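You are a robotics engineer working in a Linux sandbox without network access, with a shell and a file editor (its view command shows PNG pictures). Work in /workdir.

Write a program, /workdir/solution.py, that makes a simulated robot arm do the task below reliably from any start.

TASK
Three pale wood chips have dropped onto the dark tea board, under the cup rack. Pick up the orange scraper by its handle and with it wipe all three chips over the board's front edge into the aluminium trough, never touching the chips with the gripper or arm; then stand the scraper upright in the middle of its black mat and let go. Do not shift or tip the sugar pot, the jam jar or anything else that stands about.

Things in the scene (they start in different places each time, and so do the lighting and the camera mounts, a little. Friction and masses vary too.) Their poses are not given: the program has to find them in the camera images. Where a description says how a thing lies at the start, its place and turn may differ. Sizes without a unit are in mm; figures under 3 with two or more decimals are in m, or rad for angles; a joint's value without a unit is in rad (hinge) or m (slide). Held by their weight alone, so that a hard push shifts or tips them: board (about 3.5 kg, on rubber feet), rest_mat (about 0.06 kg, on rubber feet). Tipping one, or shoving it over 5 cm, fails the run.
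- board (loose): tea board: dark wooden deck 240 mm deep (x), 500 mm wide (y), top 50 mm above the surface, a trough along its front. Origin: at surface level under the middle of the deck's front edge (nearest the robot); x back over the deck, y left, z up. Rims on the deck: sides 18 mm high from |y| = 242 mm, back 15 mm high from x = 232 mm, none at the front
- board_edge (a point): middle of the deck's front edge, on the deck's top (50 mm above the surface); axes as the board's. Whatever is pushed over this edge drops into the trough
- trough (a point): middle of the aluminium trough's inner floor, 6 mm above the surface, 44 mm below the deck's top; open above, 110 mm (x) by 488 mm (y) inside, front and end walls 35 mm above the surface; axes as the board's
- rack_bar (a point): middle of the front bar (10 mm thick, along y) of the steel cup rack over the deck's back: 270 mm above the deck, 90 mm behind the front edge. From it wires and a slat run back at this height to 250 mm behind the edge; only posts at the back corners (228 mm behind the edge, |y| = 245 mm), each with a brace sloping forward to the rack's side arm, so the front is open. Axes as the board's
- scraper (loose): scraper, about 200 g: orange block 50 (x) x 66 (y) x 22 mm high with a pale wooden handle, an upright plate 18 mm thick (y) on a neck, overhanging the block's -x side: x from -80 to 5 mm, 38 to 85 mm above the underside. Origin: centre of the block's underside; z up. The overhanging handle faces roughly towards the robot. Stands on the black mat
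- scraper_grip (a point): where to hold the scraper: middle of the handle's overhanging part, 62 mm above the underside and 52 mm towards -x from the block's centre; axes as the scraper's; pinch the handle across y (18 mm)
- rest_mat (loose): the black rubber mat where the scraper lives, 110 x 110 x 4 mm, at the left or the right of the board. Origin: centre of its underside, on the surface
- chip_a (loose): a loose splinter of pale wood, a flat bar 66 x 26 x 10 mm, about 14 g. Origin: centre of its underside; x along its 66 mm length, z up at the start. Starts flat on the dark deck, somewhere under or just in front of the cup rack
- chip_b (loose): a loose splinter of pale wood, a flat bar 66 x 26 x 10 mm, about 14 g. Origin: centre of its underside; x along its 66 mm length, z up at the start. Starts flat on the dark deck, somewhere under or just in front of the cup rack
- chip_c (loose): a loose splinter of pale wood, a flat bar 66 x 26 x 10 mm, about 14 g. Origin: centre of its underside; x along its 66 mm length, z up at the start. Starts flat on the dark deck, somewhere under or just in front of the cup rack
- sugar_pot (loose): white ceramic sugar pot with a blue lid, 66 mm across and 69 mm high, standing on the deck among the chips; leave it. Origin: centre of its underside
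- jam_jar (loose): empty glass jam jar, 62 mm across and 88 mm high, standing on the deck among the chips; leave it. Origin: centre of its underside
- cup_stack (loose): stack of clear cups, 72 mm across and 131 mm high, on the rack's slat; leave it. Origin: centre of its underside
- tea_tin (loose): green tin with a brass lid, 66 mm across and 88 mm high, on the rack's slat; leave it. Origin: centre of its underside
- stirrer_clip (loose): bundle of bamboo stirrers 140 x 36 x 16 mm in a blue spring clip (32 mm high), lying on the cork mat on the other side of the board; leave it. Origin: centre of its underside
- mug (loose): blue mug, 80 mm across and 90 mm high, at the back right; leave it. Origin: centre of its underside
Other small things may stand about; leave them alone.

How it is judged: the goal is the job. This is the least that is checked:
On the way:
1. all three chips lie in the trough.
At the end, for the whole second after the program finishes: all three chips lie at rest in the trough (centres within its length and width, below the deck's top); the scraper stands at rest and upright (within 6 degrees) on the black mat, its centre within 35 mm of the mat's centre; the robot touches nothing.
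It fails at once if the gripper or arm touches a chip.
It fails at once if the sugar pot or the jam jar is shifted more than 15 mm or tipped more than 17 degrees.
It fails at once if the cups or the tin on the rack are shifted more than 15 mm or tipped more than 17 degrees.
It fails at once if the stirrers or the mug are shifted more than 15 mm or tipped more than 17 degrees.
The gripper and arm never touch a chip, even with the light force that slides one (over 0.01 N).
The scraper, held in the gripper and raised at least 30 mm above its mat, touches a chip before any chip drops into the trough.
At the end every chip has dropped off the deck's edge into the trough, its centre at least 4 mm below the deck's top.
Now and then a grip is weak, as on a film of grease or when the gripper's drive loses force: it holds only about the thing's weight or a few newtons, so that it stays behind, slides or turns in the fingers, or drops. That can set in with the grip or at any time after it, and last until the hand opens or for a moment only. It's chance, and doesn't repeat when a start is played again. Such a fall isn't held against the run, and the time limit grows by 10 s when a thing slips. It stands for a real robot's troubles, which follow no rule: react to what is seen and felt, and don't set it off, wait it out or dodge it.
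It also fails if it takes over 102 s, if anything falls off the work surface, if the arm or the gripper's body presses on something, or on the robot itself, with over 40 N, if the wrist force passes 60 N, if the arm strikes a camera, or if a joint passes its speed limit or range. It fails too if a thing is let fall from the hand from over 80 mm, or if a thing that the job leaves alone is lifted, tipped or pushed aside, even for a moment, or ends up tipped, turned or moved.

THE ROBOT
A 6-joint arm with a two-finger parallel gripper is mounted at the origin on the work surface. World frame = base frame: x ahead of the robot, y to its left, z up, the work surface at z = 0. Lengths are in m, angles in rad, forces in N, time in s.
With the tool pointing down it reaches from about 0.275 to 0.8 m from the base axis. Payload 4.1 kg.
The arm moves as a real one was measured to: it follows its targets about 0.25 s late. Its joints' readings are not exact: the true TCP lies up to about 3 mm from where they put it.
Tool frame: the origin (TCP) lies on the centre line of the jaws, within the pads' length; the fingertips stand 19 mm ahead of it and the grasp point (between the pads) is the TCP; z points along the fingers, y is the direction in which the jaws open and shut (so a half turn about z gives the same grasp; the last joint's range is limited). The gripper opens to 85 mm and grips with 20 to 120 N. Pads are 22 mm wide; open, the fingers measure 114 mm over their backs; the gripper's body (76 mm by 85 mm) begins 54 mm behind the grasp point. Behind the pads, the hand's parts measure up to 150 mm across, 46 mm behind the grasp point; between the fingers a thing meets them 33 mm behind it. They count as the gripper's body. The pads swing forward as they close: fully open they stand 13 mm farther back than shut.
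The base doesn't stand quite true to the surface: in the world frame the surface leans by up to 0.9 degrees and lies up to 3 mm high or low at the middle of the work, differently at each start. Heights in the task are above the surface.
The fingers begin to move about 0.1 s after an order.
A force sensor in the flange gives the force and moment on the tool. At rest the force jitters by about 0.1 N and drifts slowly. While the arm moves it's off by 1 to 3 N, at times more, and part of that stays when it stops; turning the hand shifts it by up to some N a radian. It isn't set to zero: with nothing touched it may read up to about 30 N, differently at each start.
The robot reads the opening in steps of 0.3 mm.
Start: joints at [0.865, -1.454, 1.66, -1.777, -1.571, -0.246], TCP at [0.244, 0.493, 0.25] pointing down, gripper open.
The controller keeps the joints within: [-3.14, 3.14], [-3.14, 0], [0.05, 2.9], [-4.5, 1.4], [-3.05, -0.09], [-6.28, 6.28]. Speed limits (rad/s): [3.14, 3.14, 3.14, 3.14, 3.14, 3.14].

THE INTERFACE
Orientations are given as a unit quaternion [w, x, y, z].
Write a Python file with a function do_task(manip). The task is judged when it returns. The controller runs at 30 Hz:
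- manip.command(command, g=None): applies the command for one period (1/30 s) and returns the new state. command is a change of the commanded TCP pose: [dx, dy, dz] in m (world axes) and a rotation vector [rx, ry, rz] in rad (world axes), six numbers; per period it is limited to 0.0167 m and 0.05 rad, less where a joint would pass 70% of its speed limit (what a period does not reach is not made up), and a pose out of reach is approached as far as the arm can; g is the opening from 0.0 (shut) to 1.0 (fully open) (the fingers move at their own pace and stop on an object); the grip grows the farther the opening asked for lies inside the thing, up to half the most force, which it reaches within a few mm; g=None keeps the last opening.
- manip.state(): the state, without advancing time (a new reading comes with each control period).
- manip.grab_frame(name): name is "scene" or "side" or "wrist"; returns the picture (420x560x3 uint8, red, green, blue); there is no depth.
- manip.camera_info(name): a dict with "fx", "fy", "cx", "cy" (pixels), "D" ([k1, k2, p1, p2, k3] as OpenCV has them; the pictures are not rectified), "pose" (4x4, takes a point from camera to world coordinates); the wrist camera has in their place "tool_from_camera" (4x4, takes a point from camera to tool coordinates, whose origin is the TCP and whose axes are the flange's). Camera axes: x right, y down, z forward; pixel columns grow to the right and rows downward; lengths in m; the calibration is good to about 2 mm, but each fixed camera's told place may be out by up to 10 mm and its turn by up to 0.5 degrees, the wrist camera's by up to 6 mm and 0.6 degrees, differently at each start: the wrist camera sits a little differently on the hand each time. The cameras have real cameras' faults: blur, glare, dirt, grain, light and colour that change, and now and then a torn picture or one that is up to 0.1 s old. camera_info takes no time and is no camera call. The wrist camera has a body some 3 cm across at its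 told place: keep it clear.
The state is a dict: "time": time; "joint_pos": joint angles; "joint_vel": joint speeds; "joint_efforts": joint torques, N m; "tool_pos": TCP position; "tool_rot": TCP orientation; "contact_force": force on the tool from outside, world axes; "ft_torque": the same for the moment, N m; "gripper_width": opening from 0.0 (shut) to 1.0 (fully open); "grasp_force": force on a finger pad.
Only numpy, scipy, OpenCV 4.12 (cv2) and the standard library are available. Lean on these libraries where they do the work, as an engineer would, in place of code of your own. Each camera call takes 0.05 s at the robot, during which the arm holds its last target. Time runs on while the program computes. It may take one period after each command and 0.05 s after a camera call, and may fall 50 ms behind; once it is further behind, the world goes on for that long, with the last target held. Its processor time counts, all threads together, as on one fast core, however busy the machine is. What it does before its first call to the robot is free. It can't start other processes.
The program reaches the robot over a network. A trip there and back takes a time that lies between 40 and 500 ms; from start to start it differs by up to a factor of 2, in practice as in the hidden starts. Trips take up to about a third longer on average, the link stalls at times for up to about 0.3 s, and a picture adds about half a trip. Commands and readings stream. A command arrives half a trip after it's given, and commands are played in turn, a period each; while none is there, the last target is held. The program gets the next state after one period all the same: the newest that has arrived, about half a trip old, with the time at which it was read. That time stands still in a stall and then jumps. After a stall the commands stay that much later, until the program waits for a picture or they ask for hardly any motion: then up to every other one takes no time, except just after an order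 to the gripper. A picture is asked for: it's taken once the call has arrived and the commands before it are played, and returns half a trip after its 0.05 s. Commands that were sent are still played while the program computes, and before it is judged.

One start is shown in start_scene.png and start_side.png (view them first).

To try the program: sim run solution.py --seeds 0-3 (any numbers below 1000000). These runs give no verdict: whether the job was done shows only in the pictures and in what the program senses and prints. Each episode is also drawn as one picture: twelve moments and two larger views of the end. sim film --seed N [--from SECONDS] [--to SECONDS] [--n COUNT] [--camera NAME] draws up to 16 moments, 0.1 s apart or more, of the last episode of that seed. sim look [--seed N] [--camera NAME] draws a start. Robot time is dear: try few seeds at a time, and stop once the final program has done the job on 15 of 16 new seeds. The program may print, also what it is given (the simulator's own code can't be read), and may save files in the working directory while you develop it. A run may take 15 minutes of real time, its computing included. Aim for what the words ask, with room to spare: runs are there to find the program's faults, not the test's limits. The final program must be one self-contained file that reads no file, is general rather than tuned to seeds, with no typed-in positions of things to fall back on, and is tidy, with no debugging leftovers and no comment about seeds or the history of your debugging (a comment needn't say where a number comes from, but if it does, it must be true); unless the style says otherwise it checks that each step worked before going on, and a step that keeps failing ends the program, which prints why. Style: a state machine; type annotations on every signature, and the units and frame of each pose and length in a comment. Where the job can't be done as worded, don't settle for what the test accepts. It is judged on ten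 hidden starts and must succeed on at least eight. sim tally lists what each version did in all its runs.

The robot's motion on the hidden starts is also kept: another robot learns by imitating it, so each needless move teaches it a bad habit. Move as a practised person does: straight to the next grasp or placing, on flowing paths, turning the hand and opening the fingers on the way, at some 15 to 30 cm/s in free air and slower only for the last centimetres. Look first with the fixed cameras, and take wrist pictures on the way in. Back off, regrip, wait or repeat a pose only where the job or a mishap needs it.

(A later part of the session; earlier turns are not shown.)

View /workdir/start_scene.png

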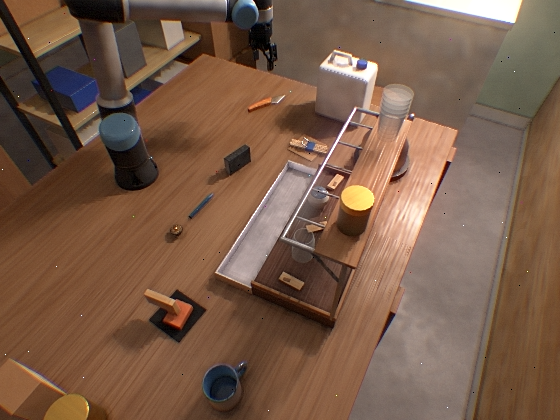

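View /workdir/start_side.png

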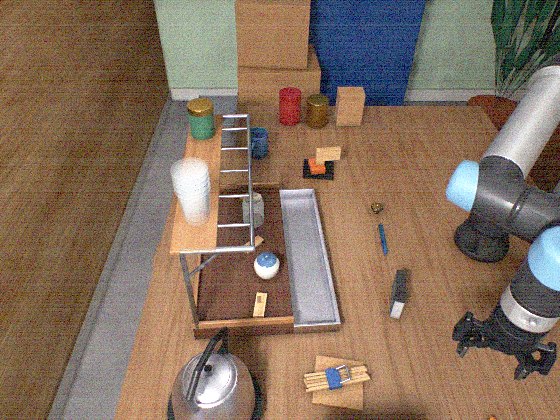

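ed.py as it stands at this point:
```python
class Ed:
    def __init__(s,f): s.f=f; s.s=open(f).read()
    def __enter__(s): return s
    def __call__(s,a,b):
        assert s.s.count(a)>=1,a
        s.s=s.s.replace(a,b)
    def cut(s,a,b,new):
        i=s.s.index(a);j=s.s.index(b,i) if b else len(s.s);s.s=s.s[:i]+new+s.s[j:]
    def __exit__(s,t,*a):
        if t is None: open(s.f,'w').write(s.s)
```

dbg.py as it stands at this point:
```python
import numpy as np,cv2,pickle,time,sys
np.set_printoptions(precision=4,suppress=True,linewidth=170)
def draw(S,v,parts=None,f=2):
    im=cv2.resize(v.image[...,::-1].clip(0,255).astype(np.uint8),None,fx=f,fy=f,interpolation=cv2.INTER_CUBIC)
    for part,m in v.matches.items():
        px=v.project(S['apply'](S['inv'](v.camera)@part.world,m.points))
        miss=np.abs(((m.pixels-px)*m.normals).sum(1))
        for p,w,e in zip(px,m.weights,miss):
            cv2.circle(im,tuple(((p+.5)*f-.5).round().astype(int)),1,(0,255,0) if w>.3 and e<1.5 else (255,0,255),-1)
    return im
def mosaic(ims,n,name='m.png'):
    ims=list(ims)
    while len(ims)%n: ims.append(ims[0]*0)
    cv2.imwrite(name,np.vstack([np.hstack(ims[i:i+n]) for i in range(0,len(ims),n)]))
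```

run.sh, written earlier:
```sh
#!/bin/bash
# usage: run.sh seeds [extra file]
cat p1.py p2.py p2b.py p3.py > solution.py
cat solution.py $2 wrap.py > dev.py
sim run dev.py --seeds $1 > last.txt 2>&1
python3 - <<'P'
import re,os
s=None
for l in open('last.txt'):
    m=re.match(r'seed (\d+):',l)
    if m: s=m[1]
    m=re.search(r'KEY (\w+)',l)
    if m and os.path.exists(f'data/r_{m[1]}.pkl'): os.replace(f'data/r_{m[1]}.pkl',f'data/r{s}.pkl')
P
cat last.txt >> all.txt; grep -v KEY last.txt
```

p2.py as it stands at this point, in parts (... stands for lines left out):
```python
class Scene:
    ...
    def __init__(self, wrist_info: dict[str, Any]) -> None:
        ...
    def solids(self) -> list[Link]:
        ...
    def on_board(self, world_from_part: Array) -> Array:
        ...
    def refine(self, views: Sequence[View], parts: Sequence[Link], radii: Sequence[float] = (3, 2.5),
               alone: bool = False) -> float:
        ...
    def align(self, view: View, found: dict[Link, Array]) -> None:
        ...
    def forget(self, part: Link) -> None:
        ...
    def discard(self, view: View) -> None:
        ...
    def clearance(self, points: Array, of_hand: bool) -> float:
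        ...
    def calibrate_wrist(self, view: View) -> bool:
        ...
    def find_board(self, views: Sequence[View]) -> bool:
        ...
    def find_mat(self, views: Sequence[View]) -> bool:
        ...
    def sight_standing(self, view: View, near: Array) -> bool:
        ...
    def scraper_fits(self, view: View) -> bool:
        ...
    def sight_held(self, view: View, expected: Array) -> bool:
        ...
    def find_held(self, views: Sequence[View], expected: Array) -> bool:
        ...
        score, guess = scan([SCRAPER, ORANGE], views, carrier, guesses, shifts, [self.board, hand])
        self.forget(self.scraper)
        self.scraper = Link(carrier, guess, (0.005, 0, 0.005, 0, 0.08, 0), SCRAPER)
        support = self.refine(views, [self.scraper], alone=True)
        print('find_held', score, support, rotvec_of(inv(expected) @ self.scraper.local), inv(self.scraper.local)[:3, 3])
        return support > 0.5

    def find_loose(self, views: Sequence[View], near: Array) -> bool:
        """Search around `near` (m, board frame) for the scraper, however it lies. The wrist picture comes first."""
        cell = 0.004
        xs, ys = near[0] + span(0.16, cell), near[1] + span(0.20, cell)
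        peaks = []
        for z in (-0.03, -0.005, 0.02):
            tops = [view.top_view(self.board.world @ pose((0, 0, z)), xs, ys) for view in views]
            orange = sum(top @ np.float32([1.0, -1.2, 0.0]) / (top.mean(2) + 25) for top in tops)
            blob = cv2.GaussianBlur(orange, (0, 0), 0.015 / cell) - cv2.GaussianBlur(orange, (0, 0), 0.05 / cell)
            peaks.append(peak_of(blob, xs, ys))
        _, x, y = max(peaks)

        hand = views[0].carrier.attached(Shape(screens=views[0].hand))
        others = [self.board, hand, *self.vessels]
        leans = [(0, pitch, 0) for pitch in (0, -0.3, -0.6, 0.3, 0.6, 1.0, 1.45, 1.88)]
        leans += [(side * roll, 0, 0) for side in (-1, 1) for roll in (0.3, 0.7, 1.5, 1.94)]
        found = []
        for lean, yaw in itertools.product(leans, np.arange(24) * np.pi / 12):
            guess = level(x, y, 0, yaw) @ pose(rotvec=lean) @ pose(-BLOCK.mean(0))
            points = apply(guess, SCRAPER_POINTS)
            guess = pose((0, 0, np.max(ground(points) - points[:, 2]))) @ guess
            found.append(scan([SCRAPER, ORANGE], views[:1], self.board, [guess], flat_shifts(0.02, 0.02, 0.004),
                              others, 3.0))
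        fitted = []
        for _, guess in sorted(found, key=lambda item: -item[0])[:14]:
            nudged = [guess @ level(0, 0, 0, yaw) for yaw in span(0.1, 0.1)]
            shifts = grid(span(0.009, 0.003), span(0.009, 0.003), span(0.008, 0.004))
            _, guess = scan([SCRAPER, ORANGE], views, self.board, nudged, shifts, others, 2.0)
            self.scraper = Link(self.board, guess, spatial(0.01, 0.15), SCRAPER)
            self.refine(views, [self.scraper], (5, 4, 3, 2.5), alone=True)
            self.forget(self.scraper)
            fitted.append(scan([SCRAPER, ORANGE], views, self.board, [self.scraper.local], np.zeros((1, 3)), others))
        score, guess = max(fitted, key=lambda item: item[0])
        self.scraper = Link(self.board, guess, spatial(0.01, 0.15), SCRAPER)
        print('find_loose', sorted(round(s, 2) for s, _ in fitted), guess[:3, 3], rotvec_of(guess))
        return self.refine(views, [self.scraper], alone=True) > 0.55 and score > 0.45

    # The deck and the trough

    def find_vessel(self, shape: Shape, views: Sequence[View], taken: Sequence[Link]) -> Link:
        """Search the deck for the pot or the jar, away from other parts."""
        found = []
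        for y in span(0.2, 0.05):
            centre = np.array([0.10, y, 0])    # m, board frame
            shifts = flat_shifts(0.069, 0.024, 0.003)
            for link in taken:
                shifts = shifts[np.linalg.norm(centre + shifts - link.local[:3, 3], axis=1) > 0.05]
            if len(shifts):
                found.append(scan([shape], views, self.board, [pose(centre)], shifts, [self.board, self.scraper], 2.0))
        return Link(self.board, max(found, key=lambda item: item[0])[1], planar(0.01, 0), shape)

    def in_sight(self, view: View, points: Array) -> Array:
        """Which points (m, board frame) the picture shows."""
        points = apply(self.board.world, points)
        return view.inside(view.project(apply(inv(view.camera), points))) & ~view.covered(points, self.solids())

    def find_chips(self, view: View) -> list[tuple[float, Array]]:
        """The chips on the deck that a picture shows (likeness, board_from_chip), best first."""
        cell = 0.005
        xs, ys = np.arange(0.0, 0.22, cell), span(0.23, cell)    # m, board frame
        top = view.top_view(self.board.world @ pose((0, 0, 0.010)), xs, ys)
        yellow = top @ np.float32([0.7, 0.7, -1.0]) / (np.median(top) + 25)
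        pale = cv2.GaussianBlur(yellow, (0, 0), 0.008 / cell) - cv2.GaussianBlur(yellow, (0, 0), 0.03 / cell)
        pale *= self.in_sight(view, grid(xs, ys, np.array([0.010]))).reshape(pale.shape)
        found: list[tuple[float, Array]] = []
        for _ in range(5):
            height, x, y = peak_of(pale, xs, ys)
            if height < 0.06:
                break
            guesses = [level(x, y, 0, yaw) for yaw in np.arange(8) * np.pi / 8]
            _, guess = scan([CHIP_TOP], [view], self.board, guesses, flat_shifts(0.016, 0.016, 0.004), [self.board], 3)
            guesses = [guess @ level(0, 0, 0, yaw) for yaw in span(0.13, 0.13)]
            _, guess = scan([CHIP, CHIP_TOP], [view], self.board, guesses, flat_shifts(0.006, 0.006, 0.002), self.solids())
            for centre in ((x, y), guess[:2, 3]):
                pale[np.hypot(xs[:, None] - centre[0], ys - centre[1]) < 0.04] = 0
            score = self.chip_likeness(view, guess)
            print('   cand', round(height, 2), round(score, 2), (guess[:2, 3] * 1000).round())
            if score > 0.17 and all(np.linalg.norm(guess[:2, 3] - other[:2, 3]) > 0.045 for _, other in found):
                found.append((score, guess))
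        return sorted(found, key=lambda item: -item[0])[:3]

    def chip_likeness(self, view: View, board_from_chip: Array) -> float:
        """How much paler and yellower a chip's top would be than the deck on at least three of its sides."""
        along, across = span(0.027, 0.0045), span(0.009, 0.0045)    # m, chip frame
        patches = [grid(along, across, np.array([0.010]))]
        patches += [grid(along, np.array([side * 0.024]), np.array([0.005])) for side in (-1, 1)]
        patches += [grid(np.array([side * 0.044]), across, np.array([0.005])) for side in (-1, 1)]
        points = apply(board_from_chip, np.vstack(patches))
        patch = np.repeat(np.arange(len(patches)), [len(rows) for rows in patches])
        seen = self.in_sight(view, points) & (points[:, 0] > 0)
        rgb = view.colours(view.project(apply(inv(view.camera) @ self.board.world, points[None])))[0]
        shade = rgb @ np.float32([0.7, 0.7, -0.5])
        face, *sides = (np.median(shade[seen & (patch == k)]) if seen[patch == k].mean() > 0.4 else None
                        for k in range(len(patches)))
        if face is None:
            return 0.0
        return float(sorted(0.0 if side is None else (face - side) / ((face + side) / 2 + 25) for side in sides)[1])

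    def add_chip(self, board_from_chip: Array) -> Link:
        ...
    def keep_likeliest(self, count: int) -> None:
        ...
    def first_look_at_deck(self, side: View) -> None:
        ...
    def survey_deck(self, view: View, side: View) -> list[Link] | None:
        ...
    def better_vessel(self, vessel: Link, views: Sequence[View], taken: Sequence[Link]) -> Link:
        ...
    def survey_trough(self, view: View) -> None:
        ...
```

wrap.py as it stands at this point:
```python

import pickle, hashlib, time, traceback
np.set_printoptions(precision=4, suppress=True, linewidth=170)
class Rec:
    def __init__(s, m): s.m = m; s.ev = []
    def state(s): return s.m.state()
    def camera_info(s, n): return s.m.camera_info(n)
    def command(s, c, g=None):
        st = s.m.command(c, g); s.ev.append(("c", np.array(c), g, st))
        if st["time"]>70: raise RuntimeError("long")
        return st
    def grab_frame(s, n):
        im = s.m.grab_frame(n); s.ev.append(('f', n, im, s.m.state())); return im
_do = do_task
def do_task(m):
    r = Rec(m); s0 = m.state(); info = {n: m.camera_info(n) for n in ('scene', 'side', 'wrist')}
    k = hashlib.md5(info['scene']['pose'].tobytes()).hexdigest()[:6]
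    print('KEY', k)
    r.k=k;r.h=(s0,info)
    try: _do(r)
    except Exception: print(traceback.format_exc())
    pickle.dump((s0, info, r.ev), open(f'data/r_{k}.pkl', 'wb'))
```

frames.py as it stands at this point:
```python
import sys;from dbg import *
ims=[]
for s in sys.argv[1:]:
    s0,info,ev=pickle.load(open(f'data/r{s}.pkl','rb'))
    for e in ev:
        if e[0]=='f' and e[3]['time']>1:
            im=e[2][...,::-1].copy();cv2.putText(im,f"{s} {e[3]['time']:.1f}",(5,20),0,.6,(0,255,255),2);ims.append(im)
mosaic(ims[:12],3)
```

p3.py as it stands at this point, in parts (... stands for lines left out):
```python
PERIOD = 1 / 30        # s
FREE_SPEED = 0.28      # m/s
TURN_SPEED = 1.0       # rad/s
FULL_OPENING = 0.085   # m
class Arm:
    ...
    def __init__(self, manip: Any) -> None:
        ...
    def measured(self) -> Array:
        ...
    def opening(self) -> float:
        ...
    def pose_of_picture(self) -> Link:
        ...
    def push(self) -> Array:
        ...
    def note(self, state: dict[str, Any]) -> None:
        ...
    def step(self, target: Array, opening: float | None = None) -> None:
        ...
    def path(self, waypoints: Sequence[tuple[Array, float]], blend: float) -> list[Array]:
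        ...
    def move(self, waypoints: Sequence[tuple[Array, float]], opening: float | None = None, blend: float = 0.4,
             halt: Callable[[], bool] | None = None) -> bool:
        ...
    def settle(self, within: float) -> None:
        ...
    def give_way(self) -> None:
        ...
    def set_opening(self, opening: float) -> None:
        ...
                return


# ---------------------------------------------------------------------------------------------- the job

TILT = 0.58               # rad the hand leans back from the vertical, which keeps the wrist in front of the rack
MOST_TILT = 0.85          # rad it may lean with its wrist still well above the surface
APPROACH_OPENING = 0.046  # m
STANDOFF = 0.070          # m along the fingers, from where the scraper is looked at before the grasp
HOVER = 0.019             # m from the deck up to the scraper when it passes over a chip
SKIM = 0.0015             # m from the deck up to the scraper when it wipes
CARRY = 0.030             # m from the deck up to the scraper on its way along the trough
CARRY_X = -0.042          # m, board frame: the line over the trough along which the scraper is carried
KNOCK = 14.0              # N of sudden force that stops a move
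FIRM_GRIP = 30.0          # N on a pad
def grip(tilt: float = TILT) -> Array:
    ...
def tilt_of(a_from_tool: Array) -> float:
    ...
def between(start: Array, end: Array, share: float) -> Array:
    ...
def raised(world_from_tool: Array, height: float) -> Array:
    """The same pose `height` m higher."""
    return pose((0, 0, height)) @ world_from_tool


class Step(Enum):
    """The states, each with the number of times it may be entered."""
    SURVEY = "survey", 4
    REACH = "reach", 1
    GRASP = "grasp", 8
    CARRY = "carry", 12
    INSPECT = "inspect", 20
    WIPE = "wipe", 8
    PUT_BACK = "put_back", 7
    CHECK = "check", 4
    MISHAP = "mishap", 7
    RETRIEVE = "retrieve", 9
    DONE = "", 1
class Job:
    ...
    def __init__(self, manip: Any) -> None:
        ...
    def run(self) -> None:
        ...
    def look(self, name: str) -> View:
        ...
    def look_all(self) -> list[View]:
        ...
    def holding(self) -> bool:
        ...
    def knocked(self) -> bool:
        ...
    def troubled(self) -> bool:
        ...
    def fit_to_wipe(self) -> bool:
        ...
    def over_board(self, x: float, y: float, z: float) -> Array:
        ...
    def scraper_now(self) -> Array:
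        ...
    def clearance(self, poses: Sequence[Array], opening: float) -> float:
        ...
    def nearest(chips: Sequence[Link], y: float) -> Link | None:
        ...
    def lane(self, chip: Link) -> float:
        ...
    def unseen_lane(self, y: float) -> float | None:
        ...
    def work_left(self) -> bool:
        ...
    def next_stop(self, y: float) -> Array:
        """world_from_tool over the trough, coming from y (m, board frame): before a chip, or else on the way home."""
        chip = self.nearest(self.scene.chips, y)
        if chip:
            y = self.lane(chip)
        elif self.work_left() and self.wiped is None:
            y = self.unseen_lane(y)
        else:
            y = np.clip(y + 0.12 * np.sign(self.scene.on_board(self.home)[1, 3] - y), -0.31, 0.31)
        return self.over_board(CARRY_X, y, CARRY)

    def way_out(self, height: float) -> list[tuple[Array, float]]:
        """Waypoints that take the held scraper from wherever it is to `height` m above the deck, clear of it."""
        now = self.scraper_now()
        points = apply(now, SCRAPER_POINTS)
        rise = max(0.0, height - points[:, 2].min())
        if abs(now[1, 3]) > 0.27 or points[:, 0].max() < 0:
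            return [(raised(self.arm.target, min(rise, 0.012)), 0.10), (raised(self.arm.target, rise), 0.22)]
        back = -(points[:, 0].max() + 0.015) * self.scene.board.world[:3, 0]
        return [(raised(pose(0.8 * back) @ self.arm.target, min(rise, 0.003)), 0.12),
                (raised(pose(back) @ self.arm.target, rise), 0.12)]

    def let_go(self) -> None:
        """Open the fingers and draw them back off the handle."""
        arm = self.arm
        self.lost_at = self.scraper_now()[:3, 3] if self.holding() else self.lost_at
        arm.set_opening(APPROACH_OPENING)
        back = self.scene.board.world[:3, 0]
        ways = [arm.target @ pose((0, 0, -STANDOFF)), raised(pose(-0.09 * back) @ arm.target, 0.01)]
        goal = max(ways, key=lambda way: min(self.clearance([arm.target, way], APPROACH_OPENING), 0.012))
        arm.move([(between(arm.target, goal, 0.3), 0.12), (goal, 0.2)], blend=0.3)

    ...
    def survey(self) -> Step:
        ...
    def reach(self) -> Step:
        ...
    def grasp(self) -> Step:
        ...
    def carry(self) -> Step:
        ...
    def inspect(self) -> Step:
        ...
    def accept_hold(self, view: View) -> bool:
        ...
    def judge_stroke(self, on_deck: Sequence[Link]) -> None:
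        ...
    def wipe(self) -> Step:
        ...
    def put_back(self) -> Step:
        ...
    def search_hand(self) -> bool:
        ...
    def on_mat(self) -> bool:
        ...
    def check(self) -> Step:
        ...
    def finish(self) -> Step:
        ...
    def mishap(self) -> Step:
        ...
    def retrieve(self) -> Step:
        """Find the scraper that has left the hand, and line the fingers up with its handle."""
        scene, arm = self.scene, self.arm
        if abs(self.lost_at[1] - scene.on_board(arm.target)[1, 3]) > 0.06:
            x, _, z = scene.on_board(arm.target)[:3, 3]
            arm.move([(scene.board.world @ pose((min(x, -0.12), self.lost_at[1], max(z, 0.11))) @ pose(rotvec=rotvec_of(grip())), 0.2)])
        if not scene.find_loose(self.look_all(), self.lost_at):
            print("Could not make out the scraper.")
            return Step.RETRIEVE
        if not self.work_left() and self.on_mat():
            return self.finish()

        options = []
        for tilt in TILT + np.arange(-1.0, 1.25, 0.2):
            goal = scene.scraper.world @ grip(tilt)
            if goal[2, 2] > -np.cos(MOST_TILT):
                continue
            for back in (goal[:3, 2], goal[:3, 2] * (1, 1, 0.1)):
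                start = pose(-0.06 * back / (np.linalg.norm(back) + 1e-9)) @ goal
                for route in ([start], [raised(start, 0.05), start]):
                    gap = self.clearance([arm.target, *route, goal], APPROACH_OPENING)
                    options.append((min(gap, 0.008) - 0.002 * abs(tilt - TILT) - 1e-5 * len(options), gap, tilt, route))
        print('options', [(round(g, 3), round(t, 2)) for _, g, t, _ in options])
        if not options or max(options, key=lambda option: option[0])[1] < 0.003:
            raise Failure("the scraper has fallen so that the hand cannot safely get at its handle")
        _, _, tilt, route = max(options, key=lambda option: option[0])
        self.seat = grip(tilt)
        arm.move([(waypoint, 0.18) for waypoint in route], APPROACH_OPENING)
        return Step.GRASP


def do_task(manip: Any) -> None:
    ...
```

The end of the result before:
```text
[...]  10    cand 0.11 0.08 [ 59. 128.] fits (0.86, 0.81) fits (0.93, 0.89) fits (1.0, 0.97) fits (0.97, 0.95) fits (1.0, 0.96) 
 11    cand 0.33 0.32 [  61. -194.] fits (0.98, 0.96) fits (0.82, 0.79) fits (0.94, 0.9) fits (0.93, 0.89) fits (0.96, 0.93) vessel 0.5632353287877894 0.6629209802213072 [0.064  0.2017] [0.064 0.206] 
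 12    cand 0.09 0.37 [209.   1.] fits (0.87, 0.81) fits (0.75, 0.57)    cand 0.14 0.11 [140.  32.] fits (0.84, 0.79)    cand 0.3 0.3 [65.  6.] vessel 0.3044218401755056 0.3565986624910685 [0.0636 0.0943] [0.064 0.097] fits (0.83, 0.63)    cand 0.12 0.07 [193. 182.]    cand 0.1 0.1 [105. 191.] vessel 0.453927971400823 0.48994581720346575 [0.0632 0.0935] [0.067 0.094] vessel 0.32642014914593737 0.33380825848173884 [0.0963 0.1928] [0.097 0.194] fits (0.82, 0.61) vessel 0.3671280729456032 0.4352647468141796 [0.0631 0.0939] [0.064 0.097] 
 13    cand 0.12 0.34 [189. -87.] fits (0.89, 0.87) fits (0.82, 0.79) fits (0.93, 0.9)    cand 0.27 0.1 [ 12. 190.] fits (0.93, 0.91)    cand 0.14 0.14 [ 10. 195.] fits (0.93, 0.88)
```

```bash
cd /workdir; python3 - <<'E'
from ed import Ed
with Ed('p2.py') as r:
    r("if score > 0.17 and","if score > 0.19 and")
    r('''        if face is None:
            return 0.0
''','''        red, _, blue = np.median(rgb[patch == 0], 0)
        if face is None or (red < 240 and blue > 0.85 * red):    # out of sight, or grey like the trough
            return 0.0
''')
E
cat > wrap.py <<'E'

import pickle, hashlib, time, traceback
np.set_printoptions(precision=4, suppress=True, linewidth=170)
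FAULT = globals().get('FAULT')   # (step, visit, delay s, opening mm, duration s, hide force)
class Rec:
    def __init__(s, m): s.m = m; s.ev = []; s.t0 = None; s.g = None; s.on = False; s.n = 0
    def mask(s, st):
        if s.on and FAULT[5] and st['gripper_width'] > .14: st = dict(st, grasp_force=59.0)
        return st
    def state(s): return s.mask(s.m.state())
    def camera_info(s, n): return s.m.camera_info(n)
    def command(s, c, g=None):
        if g is not None:
            s.g = g
            if g > .3 and s.on: s.on = False; s.t0 = None
        if s.t0 is not None:
            s.n += 1
            if s.n / 30 > FAULT[2] + FAULT[4]: s.on = False; s.t0 = None; g = s.g
            elif s.n / 30 > FAULT[2]:
                if not s.on: print('FAULT on', s.m.state()['time']); g = FAULT[3] / 85
                elif g is not None: g = None
                s.on = True
        st = s.mask(s.m.command(c, g)); s.ev.append(('c', np.array(c), g, st))
        if st['time'] > 98: raise RuntimeError('long')
        return st
    def grab_frame(s, n):
        im = s.m.grab_frame(n); s.ev.append(('f', n, im, s.m.state())); return im
_do = do_task
def do_task(m):
    r = Rec(m); s0 = m.state(); info = {n: m.camera_info(n) for n in ('scene', 'side', 'wrist')}
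    k = hashlib.md5(info['scene']['pose'].tobytes()).hexdigest()[:6]
    print('KEY', k)
    if FAULT:
        orig = getattr(Job, FAULT[0]); cnt = [0]
        def hook(self):
            cnt[0] += 1
            if cnt[0] == FAULT[1]: r.t0 = 1
            return orig(self)
        setattr(Job, FAULT[0], hook)
    try: _do(r)
    except Exception: print(traceback.format_exc())
    pickle.dump((s0, info, r.ev), open(f'data/r_{k}.pkl', 'wb'))
E
cat > fault.sh <<'E'
#!/bin/bash
echo -e "\nFAULT=$2" > f.py; ./run.sh $1 f.py | grep -v "cand\|vessel\|  trough \|deck \[\|board \[\|mat 0\|standing\|gaps"
E
chmod +x fault.sh; ./fault.sh 14 "('carry',1,0.0,17.9,99,False)"; ./fault.sh 15 "('wipe',2,2.0,21,0.5,True)"; ./fault.sh 16 "('wipe',2,3.3,21,0.5,True)"
```

```text
seed 14: ran (36.29 s, 3.94 s of it while the program computed)
  peaks (forces smoothed over 0.04 s; joint_speed as a share of its limit): {'wrist_N': 11.67, 'joint_speed': 0.27}
  printed:
      0.0 s  SURVEY
      0.7 s  REACH
    fits (0.87, 0.8)
      3.4 s  GRASP
      5.1 s  CARRY
    FAULT on 5.1083
      5.4 s  MISHAP
    Stopped with the fingers 18 mm apart, gripping with 5 N and a push of 1 N.
    held 0.57 [ -3.9834  -3.6184 -18.8402]
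    fits (0.61, 0.24)
    find_held 0.7469914479807627 0.9475116729736328 [-0.     0.218 -0.   ] [-0.0553 -0.      0.0712]
      8.5 s  RETRIEVE
    find_loose [0.53, 0.54, 0.58, 0.58, 0.59, 0.59, 0.67, 0.69, 0.7, 0.71, 0.74, 0.78, 0.83, 0.83] [-0.0821  0.4044 -0.0456] [ 0.0005  0.0104 -0.2202]
    options [(0.052, np.float64(-0.42)), (0.052, np.float64(-0.42)), (0.052, np.float64(-0.42)), (0.052, np.float64(-0.42)), (0.053, np.float64(-0.22)), (0.053, np.float64(-0.22)), (0.053, np.float64(-0.22)), (0.053, np.float64(-0.22)), (0.055, np.float64(-0.02)), (0.055, np.float64(-0.02)), (0.055, np.float64(-0.02)), (0.055, np.float64(-0.02)), (0.054, np.float64(0.18)), (0.054, np.float64(0.18)), (0.054, np.float64(0.18)), (0.054, np.float64(0.18)), (0.052, np.float64(0.38)), (0.052, np.float64(0.38)), (0.052, np.float64(0.38)), (0.052, np.float64(0.38)), (0.051, np.float64(0.58)), (0.051, np.float64(0.58)), (0.051, np.float64(0.58)), (0.051, np.float64(0.58)), (0.051, np.float64(0.78)), (0.051, np.float64(0.78)), (0.051, np.float64(0.78)), (0.051, np.float64(0.78))]
     12.3 s  GRASP
     13.8 s  CARRY
     15.4 s  INSPECT
    held 0.8 [  0.0289  -2.1351 -19.7201]
    fits (0.89, 0.85)
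     15.9 s  WIPE
     20.2 s  INSPECT
    held 0.83 [ -0.0033  -2.9335 -15.954 ]
    fits (0.87, 0.76)
     20.9 s  WIPE
     24.4 s  INSPECT
    held 0.85 [ -0.5282  -3.1189 -10.9971]
    fits (0.9, 0.86)
     24.9 s  WIPE
     28.7 s  INSPECT
    held 0.84 [ -0.586   -3.2108 -10.0396]
    fits (0.88, 0.83)
     29.3 s  PUT_BACK
    held 0.77 [-1.4286 -3.082  -2.1139]
    fits (0.95, 0.93)
     34.2 s  CHECK
    fits (0.88, 0.84)
    Three chips are in the trough and the scraper stands on its mat.
seed 14 drawn, picture: /workdir/pics/film_28_14.png
1 run
seed 15: ran (45.04 s, 19.12 s of it while the program computed)
  peaks (forces smoothed over 0.04 s; joint_speed as a share of its limit): {'wrist_N': 7.33, 'joint_speed': 0.25}
  printed:
      0.0 s  SURVEY
      0.7 s  REACH
    fits (0.92, 0.9)
      3.7 s  GRASP
      5.4 s  CARRY
      6.6 s  INSPECT
    held 0.64 [-0.354  -1.6938  4.2466]
    fits (0.84, 0.8)
      7.5 s  WIPE
     11.9 s  INSPECT
    held 0.8 [-0.6849 -0.9084  1.757 ]
    fits (0.96, 0.86)
     12.7 s  WIPE
    FAULT on 14.9667
     15.6 s  MISHAP
    Stopped with the fingers 21 mm apart, gripping with 0 N and a push of 3 N.
    held 0.14 [ 4.8121  1.7913 13.5299]
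    fits (0.22, 0.21)
     17.6 s  RETRIEVE
    find_loose [0.28, 0.28, 0.29, 0.31, 0.31, 0.31, 0.33, 0.33, 0.33, 0.34, 0.34, 0.34, 0.34, 0.37] [ 0.0055  0.0665 -0.0102] [-0.0356  0.0521  1.5738]
    Could not make out the scraper.
     19.0 s  RETRIEVE
    find_loose [0.28, 0.29, 0.29, 0.3, 0.3, 0.31, 0.31, 0.33, 0.33, 0.33, 0.33, 0.34, 0.35, 0.37] [ 0.0052  0.0657 -0.0094] [-0.0236  0.047   1.5709]
    Could not make out the scraper.
     21.4 s  RETRIEVE
    find_loose [0.29, 0.3, 0.33, 0.33, 0.33, 0.34, 0.34, 0.35, 0.36, 0.37, 0.37, 0.38, 0.38, 0.38] [0.029  0.0807 0.006 ] [0.1453 0.2033 1.5709]
    Could not make out the scraper.
     24.4 s  RETRIEVE
    find_loose [0.26, 0.26, 0.27, 0.29, 0.29, 0.3, 0.3, 0.31, 0.32, 0.34, 0.34, 0.36, 0.37, 0.39] [0.0284 0.0797 0.0077] [0.1575 0.21   1.5729]
    Could not make out the scraper.
     27.3 s  RETRIEVE
    find_loose [0.26, 0.26, 0.27, 0.29, 0.29, 0.3, 0.31, 0.32, 0.33, 0.34, 0.35, 0.36, 0.37, 0.39] [0.0285 0.0795 0.0075] [0.1536 0.206  1.5793]
    Could not make out the scraper.
     30.3 s  RETRIEVE
    find_loose [0.28, 0.28, 0.29, 0.3, 0.3, 0.31, 0.31, 0.32, 0.33, 0.33, 0.34, 0.34, 0.34, 0.37] [ 0.0052  0.0663 -0.0092] [-0.0214  0.0424  1.5749]
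    Could not make out the scraper.
     33.5 s  RETRIEVE
    find_loose [0.3, 0.3, 0.32, 0.33, 0.33, 0.34, 0.34, 0.35, 0.36, 0.36, 0.36, 0.37, 0.37, 0.38] [0.0291 0.081  0.0059] [0.1414 0.2101 1.5752]
    Could not make out the scraper.
     37.1 s  RETRIEVE
    find_loose [0.28, 0.3, 0.31, 0.33, 0.33, 0.33, 0.34, 0.34, 0.34, 0.36, 0.37, 0.37, 0.37, 0.38] [0.0289 0.0804 0.0066] [0.1423 0.2112 1.5739]
    Could not make out the scraper.
     39.5 s  RETRIEVE
    find_loose [0.26, 0.29, 0.3, 0.3, 0.31, 0.33, 0.33, 0.33, 0.33, 0.34, 0.34, 0.34, 0.35, 0.37] [ 0.0052  0.0674 -0.0091] [-0.0109  0.0337  1.5752]
    Could not make out the scraper.
    Stopped: step RETRIEVE was tried 9 times and the job is still not done.
seed 15 drawn, picture: /workdir/pics/film_29_15.png
1 run
seed 16: ran (36.82 s, 4.32 s of it while the program computed)
  peaks (forces smoothed over 0.04 s; joint_speed as a share of its limit): {'wrist_N': 7.77, 'joint_speed': 0.3}
  printed:
      0.0 s  SURVEY
      0.5 s  REACH
    fits (0.85, 0.82)
      5.4 s  GRASP
      7.0 s  CARRY
      8.5 s  INSPECT
    held 0.83 [ 1.1027 -0.8937 -1.4729]
    fits (0.86, 0.83)
      9.1 s  WIPE
     12.6 s  INSPECT
    held 0.83 [ 0.5248 -0.0761 -4.129 ]
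    fits (0.9, 0.79)
     13.1 s  WIPE
    FAULT on 16.6583
     17.1 s  INSPECT
    held 0.07 [-3.2316 -1.9005 -3.9699]
    fits (0.05, 0.03)
     17.6 s  MISHAP
    Stopped with the fingers 0 mm apart, gripping with 0 N and a push of 2 N.
     18.8 s  RETRIEVE
    find_loose [0.35, 0.4, 0.42, 0.43, 0.5, 0.51, 0.53, 0.56, 0.6, 0.63, 0.65, 0.66, 0.74, 0.76] [-0.0802  0.0182 -0.046 ] [-0.0133  0.0093  0.0874]
    options [(0.021, np.float64(-0.42)), (0.021, np.float64(-0.42)), (0.0, np.float64(-0.42)), (0.0, np.float64(-0.42)), (0.02, np.float64(-0.22)), (0.02, np.float64(-0.22)), (0.02, np.float64(-0.22)), (0.02, np.float64(-0.22)), (0.021, np.float64(-0.02)), (0.021, np.float64(-0.02)), (0.021, np.float64(-0.02)), (0.021, np.float64(-0.02)), (0.023, np.float64(0.18)), (0.023, np.float64(0.18)), (0.023, np.float64(0.18)), (0.023, np.float64(0.18)), (0.025, np.float64(0.38)), (0.025, np.float64(0.38)), (0.025, np.float64(0.38)), (0.025, np.float64(0.38)), (0.024, np.float64(0.58)), (0.024, np.float64(0.58)), (0.024, np.float64(0.58)), (0.024, np.float64(0.58)), (0.022, np.float64(0.78)), (0.022, np.float64(0.78)), (0.022, np.float64(0.78)), (0.022, np.float64(0.78))]
     23.2 s  GRASP
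     24.7 s  CARRY
     25.8 s  INSPECT
    held 0.8 [  0.556    0.6854 -10.3271]
    fits (0.91, 0.83)
     26.1 s  WIPE
     30.4 s  INSPECT
    held 0.82 [ 0.5421 -0.2409 -6.8654]
    fits (0.87, 0.71)
     30.8 s  PUT_BACK
    held 0.86 [-0.1154  0.7208 -4.4519]
    fits (0.9, 0.86)
     34.9 s  CHECK
    fits (0.95, 0.89)
    Three chips are in the trough and the scraper stands on its mat.
seed 16 drawn, picture: /workdir/pics/film_30_16.png
1 run
```

```bash
cd /workdir; cat > pick.py <<'E'
import sys;from dbg import *
ims=[]
for a in sys.argv[1:]:
    s,t0,t1=a.split(':')
    s0,info,ev=pickle.load(open(f'data/r{s}.pkl','rb'))
    for e in ev:
        if e[0]=='f' and float(t0)<e[3]['time']<float(t1):
            im=e[2][...,::-1].copy();cv2.putText(im,f"{s} {e[3]['time']:.1f}",(5,20),0,.6,(0,255,255),2);ims.append(im)
mosaic(ims[:12],3)
E
python3 pick.py 15:12:19.1 16:17:21; cp data/r15.pkl data/r1015.pkl; cp data/r16.pkl data/r1016.pkl;cp data/r14.pkl data/r1014.pkl
```

View /workdir/m.png

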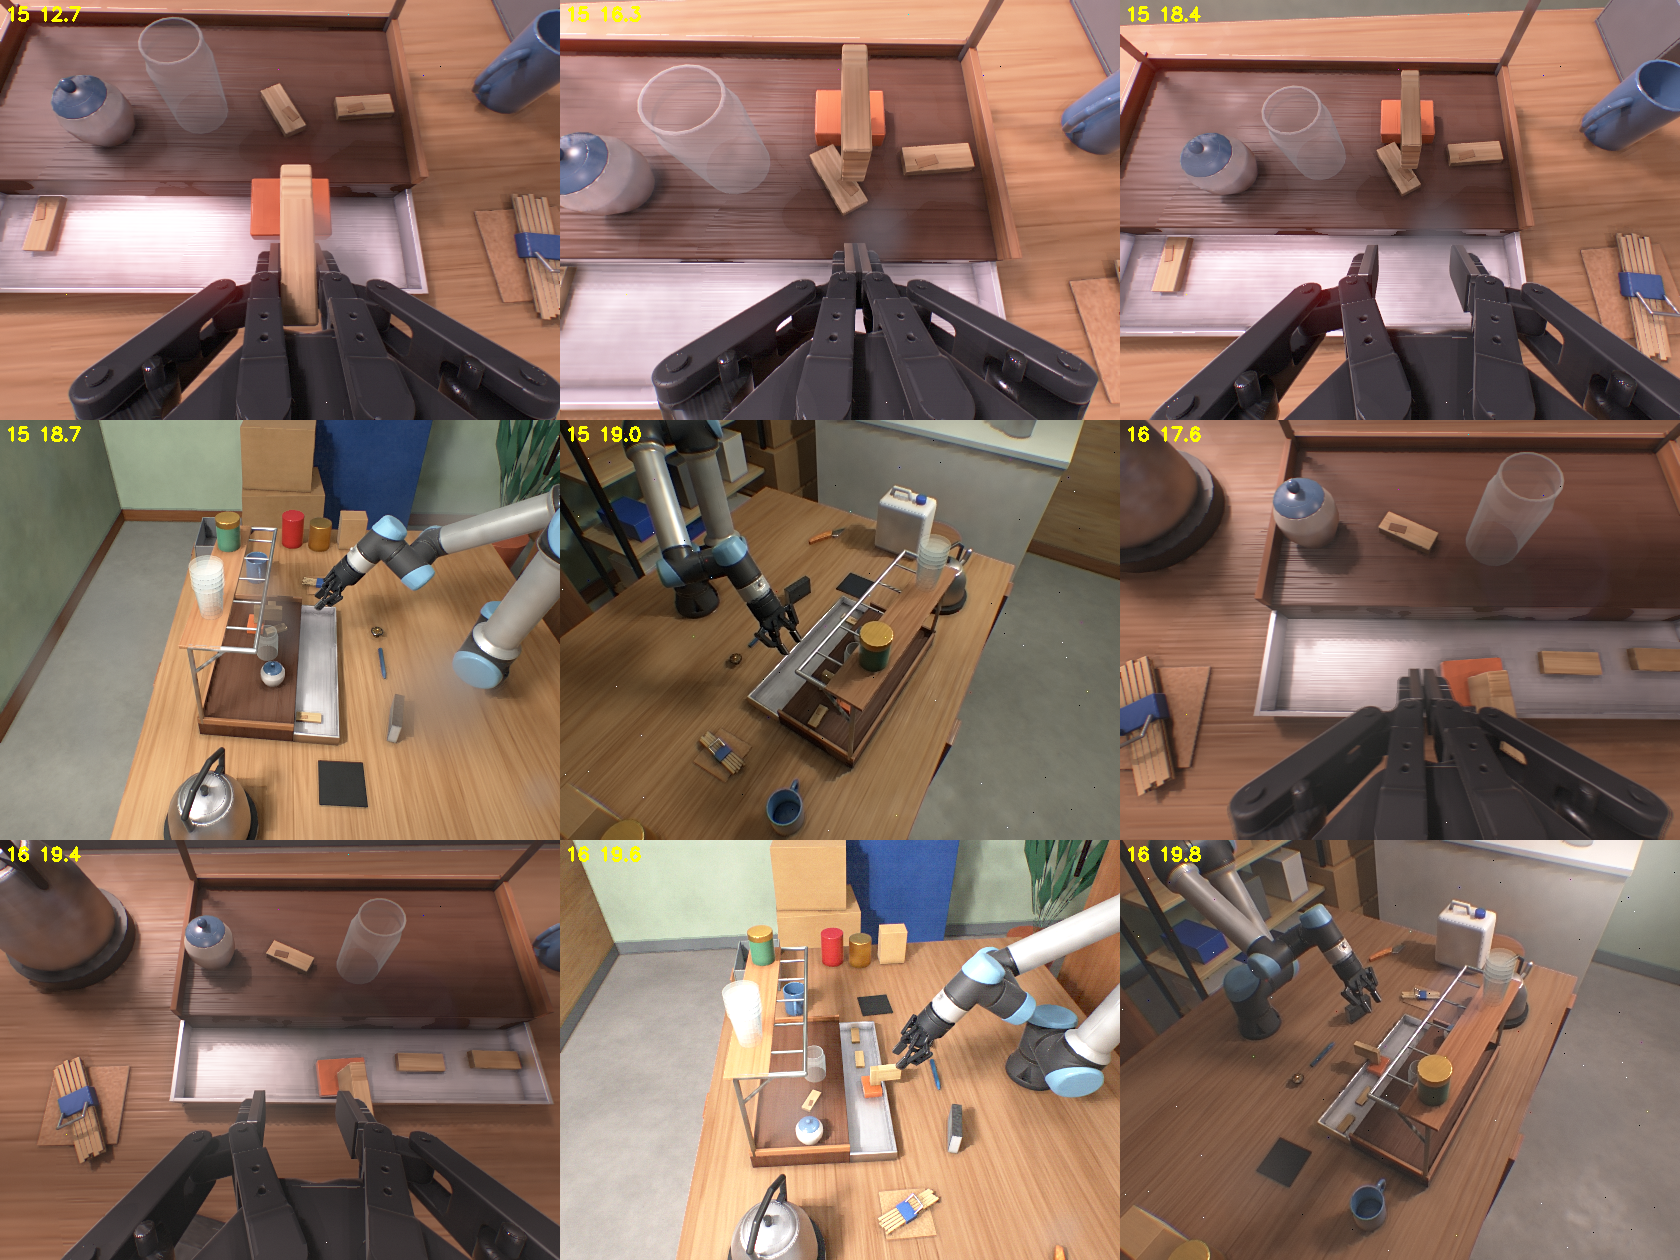

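```bash
cd /workdir; python3 - <<'E'
from ed import Ed
with Ed('p2.py') as r:
    r.cut("    def find_loose(","    # The deck and the trough",'''    def find_loose(self, views: Sequence[View], near: Array) -> bool:
        """Search around `near` (m, board frame) for the scraper, however it lies. The wrist picture comes first."""
        cell = 0.004
        xs, ys = near[0] + span(0.16, cell), near[1] + span(0.20, cell)    # m, board frame
        spots = grid(xs, ys, np.zeros(1))
        spots[:, 2] = ground(spots) + 0.020
        orange = np.zeros((len(xs), len(ys)), np.float32)
        for view in views:
            rgb = view.colours(view.project(apply(inv(view.camera) @ self.board.world, spots)).reshape(*orange.shape, 2))
            share = rgb @ np.float32([1.0, -1.2, 0.0]) / (rgb.mean(2) + 25)
            orange += (share - np.percentile(share, 85)).clip(0) * (1.0 if view.mount else 0.6)
        orange = cv2.GaussianBlur(orange, (0, 0), 0.016 / cell)

        others = [self.board, views[0].carrier.attached(Shape(screens=views[0].hand)), *self.vessels]
        upright = [(0, 0, 0)]
        toppled = [(0, pitch, 0) for pitch in (-0.3, -0.6, 0.3, 0.6, 1.0, 1.45, 1.88)]
        toppled += [(side * roll, 0, 0) for side in (-1, 1) for roll in (0.3, 0.7, 1.5, 1.94)]
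        best = 0.0, np.eye(4)
        for _ in range(2):
            _, x, y = peak_of(orange, xs, ys)
            orange[np.hypot(xs[:, None] - x, ys - y) < 0.03] = 0
            for leans in (upright, toppled):
                if best[0] < 0.68:
                    best = max(best, self.fit_loose(views, others, x, y, leans), key=lambda item: item[0])
        self.scraper = Link(self.board, best[1], spatial(0.01, 0.15), SCRAPER)
        print('find_loose', best[0], best[1][:3, 3], rotvec_of(best[1]))
        return best[0] > 0.5

    def fit_loose(self, views: Sequence[View], others: Sequence[Link], x: float, y: float,
                  leans: Sequence[Sequence[float]]) -> tuple[float, Array]:
        """Best score and board_from_scraper with the block near x, y (m, board frame), tipped by one of `leans`."""
        found = []
        for lean, yaw in itertools.product(leans, np.arange(24) * np.pi / 12):
            guess = level(x, y, 0, yaw) @ pose(rotvec=lean) @ pose(-BLOCK.mean(0))
            points = apply(guess, SCRAPER_POINTS)
            # The block's place is only roughly known, so rest it on the lowest ground close by.
            lift = min(np.max(ground(points + (shift, 0, 0)) - points[:, 2]) for shift in span(0.016, 0.016))
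            found.append(scan([SCRAPER, ORANGE], views[:1], self.board, [pose((0, 0, lift)) @ guess],
                              flat_shifts(0.024, 0.024, 0.004), others, 3.0))
        fitted = []
        for _, guess in sorted(found, key=lambda item: -item[0])[:3 + len(leans) // 2]:
            nudged = [guess @ level(0, 0, 0, yaw) for yaw in span(0.1, 0.1)]
            shifts = grid(span(0.009, 0.003), span(0.009, 0.003), span(0.008, 0.004))
            _, guess = scan([SCRAPER, ORANGE], views, self.board, nudged, shifts, others, 2.0)
            self.scraper = Link(self.board, guess, spatial(0.01, 0.1), SCRAPER)
            self.refine(views, [self.scraper], (4, 3, 2.5), alone=True)
            self.forget(self.scraper)
            fitted.append(scan([SCRAPER, ORANGE], views, self.board, [self.scraper.local], np.zeros((1, 3)), others))
        return max(fitted, key=lambda item: item[0])

''')
with Ed('p3.py') as r:
    r("APPROACH_OPENING = 0.046","APPROACH_OPENING = 0.040")
    r('''        chip = self.nearest(self.scene.chips, y)
        if chip:
            y = self.lane(chip)
        elif self.work_left()''','''        chip = self.nearest(self.scene.chips, y)
        if chip:    # far enough back that the handle does not hide it
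            return self.over_board(min(CARRY_X, chip.local[0, 3] - 0.090), self.lane(chip), CARRY)
        if self.work_left()''')
    r.cut("        if abs(now[1, 3]) > 0.27 or","    def let_go",'''        beside = abs(now[1, 3]) > 0.27
        back = -(0.0 if beside else max(0.0, points[:, 0].max() + 0.012)) * self.scene.board.world[:3, 0]
        out = raised(pose(back) @ self.arm.target, rise)
        if not beside and now[0, 3] > 0 and points[:, 2].min() > -0.006:    # under the rack: stay low, as in a stroke
            return [(raised(pose(0.8 * back) @ self.arm.target, min(rise, 0.002)), 0.12), (out, 0.12)]
        return [(raised(self.arm.target, min(rise, 0.012)), 0.10), (raised(self.arm.target, 0.7 * rise), 0.22), (out, 0.22)]

''')
    r("for route in ([start], [raised(start, 0.05), start]):","lined_up = np.linalg.norm((start - arm.target)[:3, 3]) < 0.02 and abs(tilt - TILT) < 0.1\n                for route in [[]] * int(lined_up) + [[start], [raised(start, 0.05), start]]:")
    r("        arm.move([(waypoint, 0.18) for waypoint in route], APPROACH_OPENING)\n","        if route:\n            arm.move([(waypoint, 0.18) for waypoint in route])\n")
    r("        print('options', [(round(g, 3), round(t, 2)) for _, g, t, _ in options])\n","        print('options', options and max(options, key=lambda o: o[0])[:3])\n")
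    r('RETRIEVE = "retrieve", 9','RETRIEVE = "retrieve", 7')
with Ed('fault.sh') as r:
    r("gaps","gaps\\|fits\\|SURVEY\\|REACH\\|drawn\\|printed\\|1 run")
E
./fault.sh 15 "('wipe',2,2.0,21,0.5,True)"; ./fault.sh 17 "('wipe',1,3.0,17.95,0.35,True)"; ./fault.sh 18 "('put_back',1,0.6,17.9,99,True)";  ./fault.sh 19 "('carry',1,0.9,17.9,99,False)"
```

```text
seed 15: ran (36.94 s, 2.35 s of it while the program computed)
  peaks (forces smoothed over 0.04 s; joint_speed as a share of its limit): {'wrist_N': 21.97, 'joint_speed': 0.31}
      3.7 s  GRASP
      5.4 s  CARRY
      6.6 s  INSPECT
    held 0.63 [-0.2766 -1.8165  4.1522]
      7.5 s  WIPE
     11.9 s  INSPECT
    held 0.8 [-0.6391 -0.9941  1.7534]
     12.7 s  WIPE
    FAULT on 14.8417
     15.4 s  MISHAP
    Stopped with the fingers 21 mm apart, gripping with 0 N and a push of 3 N.
    held 0.14 [ 5.1567  1.8106 14.9208]
     17.4 s  RETRIEVE
    find_loose 0.7772079530108855 [ 0.1371 -0.1115  0.0004] [-0.0021 -0.0069  0.0054]
    options (np.float64(0.0078000000000000005), 0.023081350690581502, np.float64(0.5799999999999997))
     20.2 s  GRASP
     21.7 s  CARRY
     23.6 s  INSPECT
    held 0.8 [ 0.1914 -1.6819  1.8175]
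     24.1 s  CARRY
     25.0 s  INSPECT
    held 0.79 [-0.0037 -1.422   1.2933]
     25.5 s  WIPE
     29.2 s  INSPECT
    held 0.78 [-0.3349 -2.0396  6.7028]
     29.9 s  PUT_BACK
    held 0.6 [-0.4464 -2.1489  8.1602]
     34.6 s  CHECK
    Three chips are in the trough and the scraper stands on its mat.
seed 17: ran (38.9 s, 3.15 s of it while the program computed)
  peaks (forces smoothed over 0.04 s; joint_speed as a share of its limit): {'wrist_N': 21.77, 'joint_speed': 0.29}
      3.7 s  GRASP
      5.4 s  CARRY
      7.2 s  INSPECT
    held 0.85 [ 0.0272 -0.8778 -5.4988]
      8.0 s  WIPE
    FAULT on 11.1667
     11.6 s  MISHAP
    Stopped with the fingers 18 mm apart, gripping with 0 N and a push of 2 N.
    held 0.21 [-3.8089 -1.6277 -1.8222]
    find_held 0.5893944969138588 0.9078801274299622 [ 0.      0.5313 -0.    ] [-0.0791 -0.      0.0983]
     14.8 s  RETRIEVE
    find_loose 0.8117970407250386 [-0.0707 -0.0106 -0.0429] [-0.0044 -0.0113  0.0166]
    options (np.float64(0.0078000000000000005), 0.02155441015821191, np.float64(0.5799999999999997))
     17.5 s  GRASP
     19.1 s  CARRY
     19.9 s  INSPECT
    held 0.86 [ 0.026  -1.1233  0.6363]
     20.4 s  WIPE
     22.7 s  MISHAP
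    Stopped with the fingers 17 mm apart, gripping with 65 N and a push of 15 N.
    held 0.88 [-4.7043 -3.4114 -4.0485]
     23.1 s  CARRY
     25.2 s  INSPECT
    held 0.8 [-1.369  -0.9906 -1.6036]
     25.7 s  CARRY
     26.7 s  INSPECT
    held 0.81 [-0.9393 -0.9417 -2.3935]
     27.2 s  WIPE
     31.4 s  INSPECT
    held 0.8 [-1.1387 -1.054  -0.1163]
     32.2 s  PUT_BACK
    held 0.74 [-1.301  -0.8245  0.8916]
     36.7 s  CHECK
    Three chips are in the trough and the scraper stands on its mat.
seed 18: ran (38.99 s, 2.33 s of it while the program computed)
  peaks (forces smoothed over 0.04 s; joint_speed as a share of its limit): {'wrist_N': 15.61, 'joint_speed': 0.4}
      3.6 s  GRASP
      5.3 s  CARRY
      7.3 s  INSPECT
    held 0.8 [ -0.668   -0.7928 -10.254 ]
      7.9 s  WIPE
     12.0 s  INSPECT
    held 0.82 [-1.3045 -0.8571 -5.7296]
     12.7 s  WIPE
     17.4 s  INSPECT
    held 0.81 [-1.3912 -0.9233 -5.0343]
     18.1 s  WIPE
     21.9 s  INSPECT
    held 0.81 [-1.6398 -1.2224  0.0978]
     22.6 s  PUT_BACK
    FAULT on 23.4583
     24.6 s  MISHAP
    Stopped with the fingers 18 mm apart, gripping with 59 N and a push of 19 N.
    held 0.16 [ -4.5404  -2.1781 -16.2993]
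    find_held 0.3561892805666916 0.5042625069618225 [0.     0.4746 0.    ] [-0.0808  0.      0.0973]
     28.2 s  RETRIEVE
    find_loose 0.7394608929323913 [-0.0767  0.1841 -0.0394] [-0.0241 -0.1735  0.038 ]
    options (np.float64(0.0078000000000000005), 0.02560710183862316, np.float64(0.5799999999999997))
     31.1 s  GRASP
     32.7 s  PUT_BACK
    held 0.76 [-3.9974 -3.8798  6.5956]
     36.8 s  CHECK
    Three chips are in the trough and the scraper stands on its mat.
seed 19: ran (35.19 s, 6.03 s of it while the program computed)
  peaks (forces smoothed over 0.04 s; joint_speed as a share of its limit): {'wrist_N': 4.39, 'joint_speed': 0.25}
      3.9 s  GRASP
      5.6 s  CARRY
    FAULT on 6.475
      6.8 s  MISHAP
    Stopped with the fingers 18 mm apart, gripping with 1 N and a push of 2 N.
    held 0.21 [ -4.3964  -2.0139 -20.9547]
    find_held 0.7302327167541864 0.9623218178749084 [ 0.      0.5825 -0.    ] [-0.0694  0.      0.0836]
      8.6 s  PUT_BACK
    held 0.09 [-1.41   -1.5387 -3.0195]
    find_held 0.27493958612330716 0.4444444477558136 [-0.      1.0357 -0.    ] [-0.0474 -0.      0.088 ]
     11.9 s  MISHAP
    Stopped with the fingers 18 mm apart, gripping with 0 N and a push of 2 N.
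    held 0.12 [-1.5665 -1.6319 -2.4715]
    find_held 0.27590561377109407 0.4444931745529175 [-0.     1.017 -0.   ] [-0.0468 -0.      0.0886]
     13.4 s  PUT_BACK
    held 0.12 [-2.1069 -2.1117 -2.8434]
    find_held 0.27322670062192433 0.5 [-0.      1.0143 -0.    ] [-0.0469 -0.      0.0887]
     15.7 s  MISHAP
    Stopped with the fingers 18 mm apart, gripping with 0 N and a push of 0 N.
    held 0.12 [-1.4706 -1.5243 -2.1579]
    find_held 0.27388439263355374 0.4444444477558136 [-0.      1.0125 -0.    ] [-0.0465 -0.      0.0887]
     17.1 s  PUT_BACK
    held 0.12 [-1.551  -1.6274 -2.2898]
    find_held 0.2764924353173724 0.5 [-0.      1.0246 -0.    ] [-0.0472 -0.      0.0884]
     19.2 s  MISHAP
    Stopped with the fingers 18 mm apart, gripping with 0 N and a push of 0 N.
    held 0.12 [-1.3817 -1.3198 -0.3632]
    find_held 0.2725554406325276 0.4444444477558136 [-0.      1.0251 -0.    ] [-0.0468 -0.      0.0883]
     20.7 s  PUT_BACK
    held 0.13 [-2.5678 -2.6237 -4.1308]
    find_held 0.2770608644401458 0.4507509768009186 [-0.      1.0248 -0.    ] [-0.0471 -0.      0.0884]
     22.6 s  MISHAP
    Stopped with the fingers 18 mm apart, gripping with 0 N and a push of 0 N.
    held 0.12 [-1.569  -1.6403 -2.1384]
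    find_held 0.2738403120169219 0.5 [-0.      1.0172 -0.    ] [-0.0478 -0.      0.089 ]
     24.2 s  PUT_BACK
    held 0.11 [-1.521  -1.6115 -2.3867]
    find_held 0.27384840556495577 0.44544804096221924 [-0.      1.0282 -0.    ] [-0.0468 -0.      0.0882]
     26.1 s  MISHAP
    Stopped with the fingers 18 mm apart, gripping with 0 N and a push of 0 N.
    held 0.12 [-1.5121 -1.6708 -3.2414]
    find_held 0.27704176426235594 0.4444444477558136 [-0.      1.0239 -0.    ] [-0.0472 -0.      0.0885]
     27.6 s  PUT_BACK
    held 0.13 [-2.2373 -2.2014 -2.6867]
    find_held 0.27328498985111127 0.4444444477558136 [-0.      1.0173 -0.    ] [-0.0471 -0.      0.0887]
     29.6 s  MISHAP
    Stopped with the fingers 18 mm apart, gripping with 0 N and a push of 0 N.
    held 0.12 [-1.5152 -1.5417 -1.4956]
    find_held 0.2759172464255616 0.4454106092453003 [-0.      1.0169 -0.    ] [-0.0468 -0.      0.0886]
     31.0 s  PUT_BACK
    held 0.11 [-1.5465 -1.6432 -2.4562]
    find_held 0.2763805620852722 0.4444444477558136 [-0.     1.023 -0.   ] [-0.047  -0.      0.0884]
    Stopped: step MISHAP was tried 7 times and the job is still not done.
```

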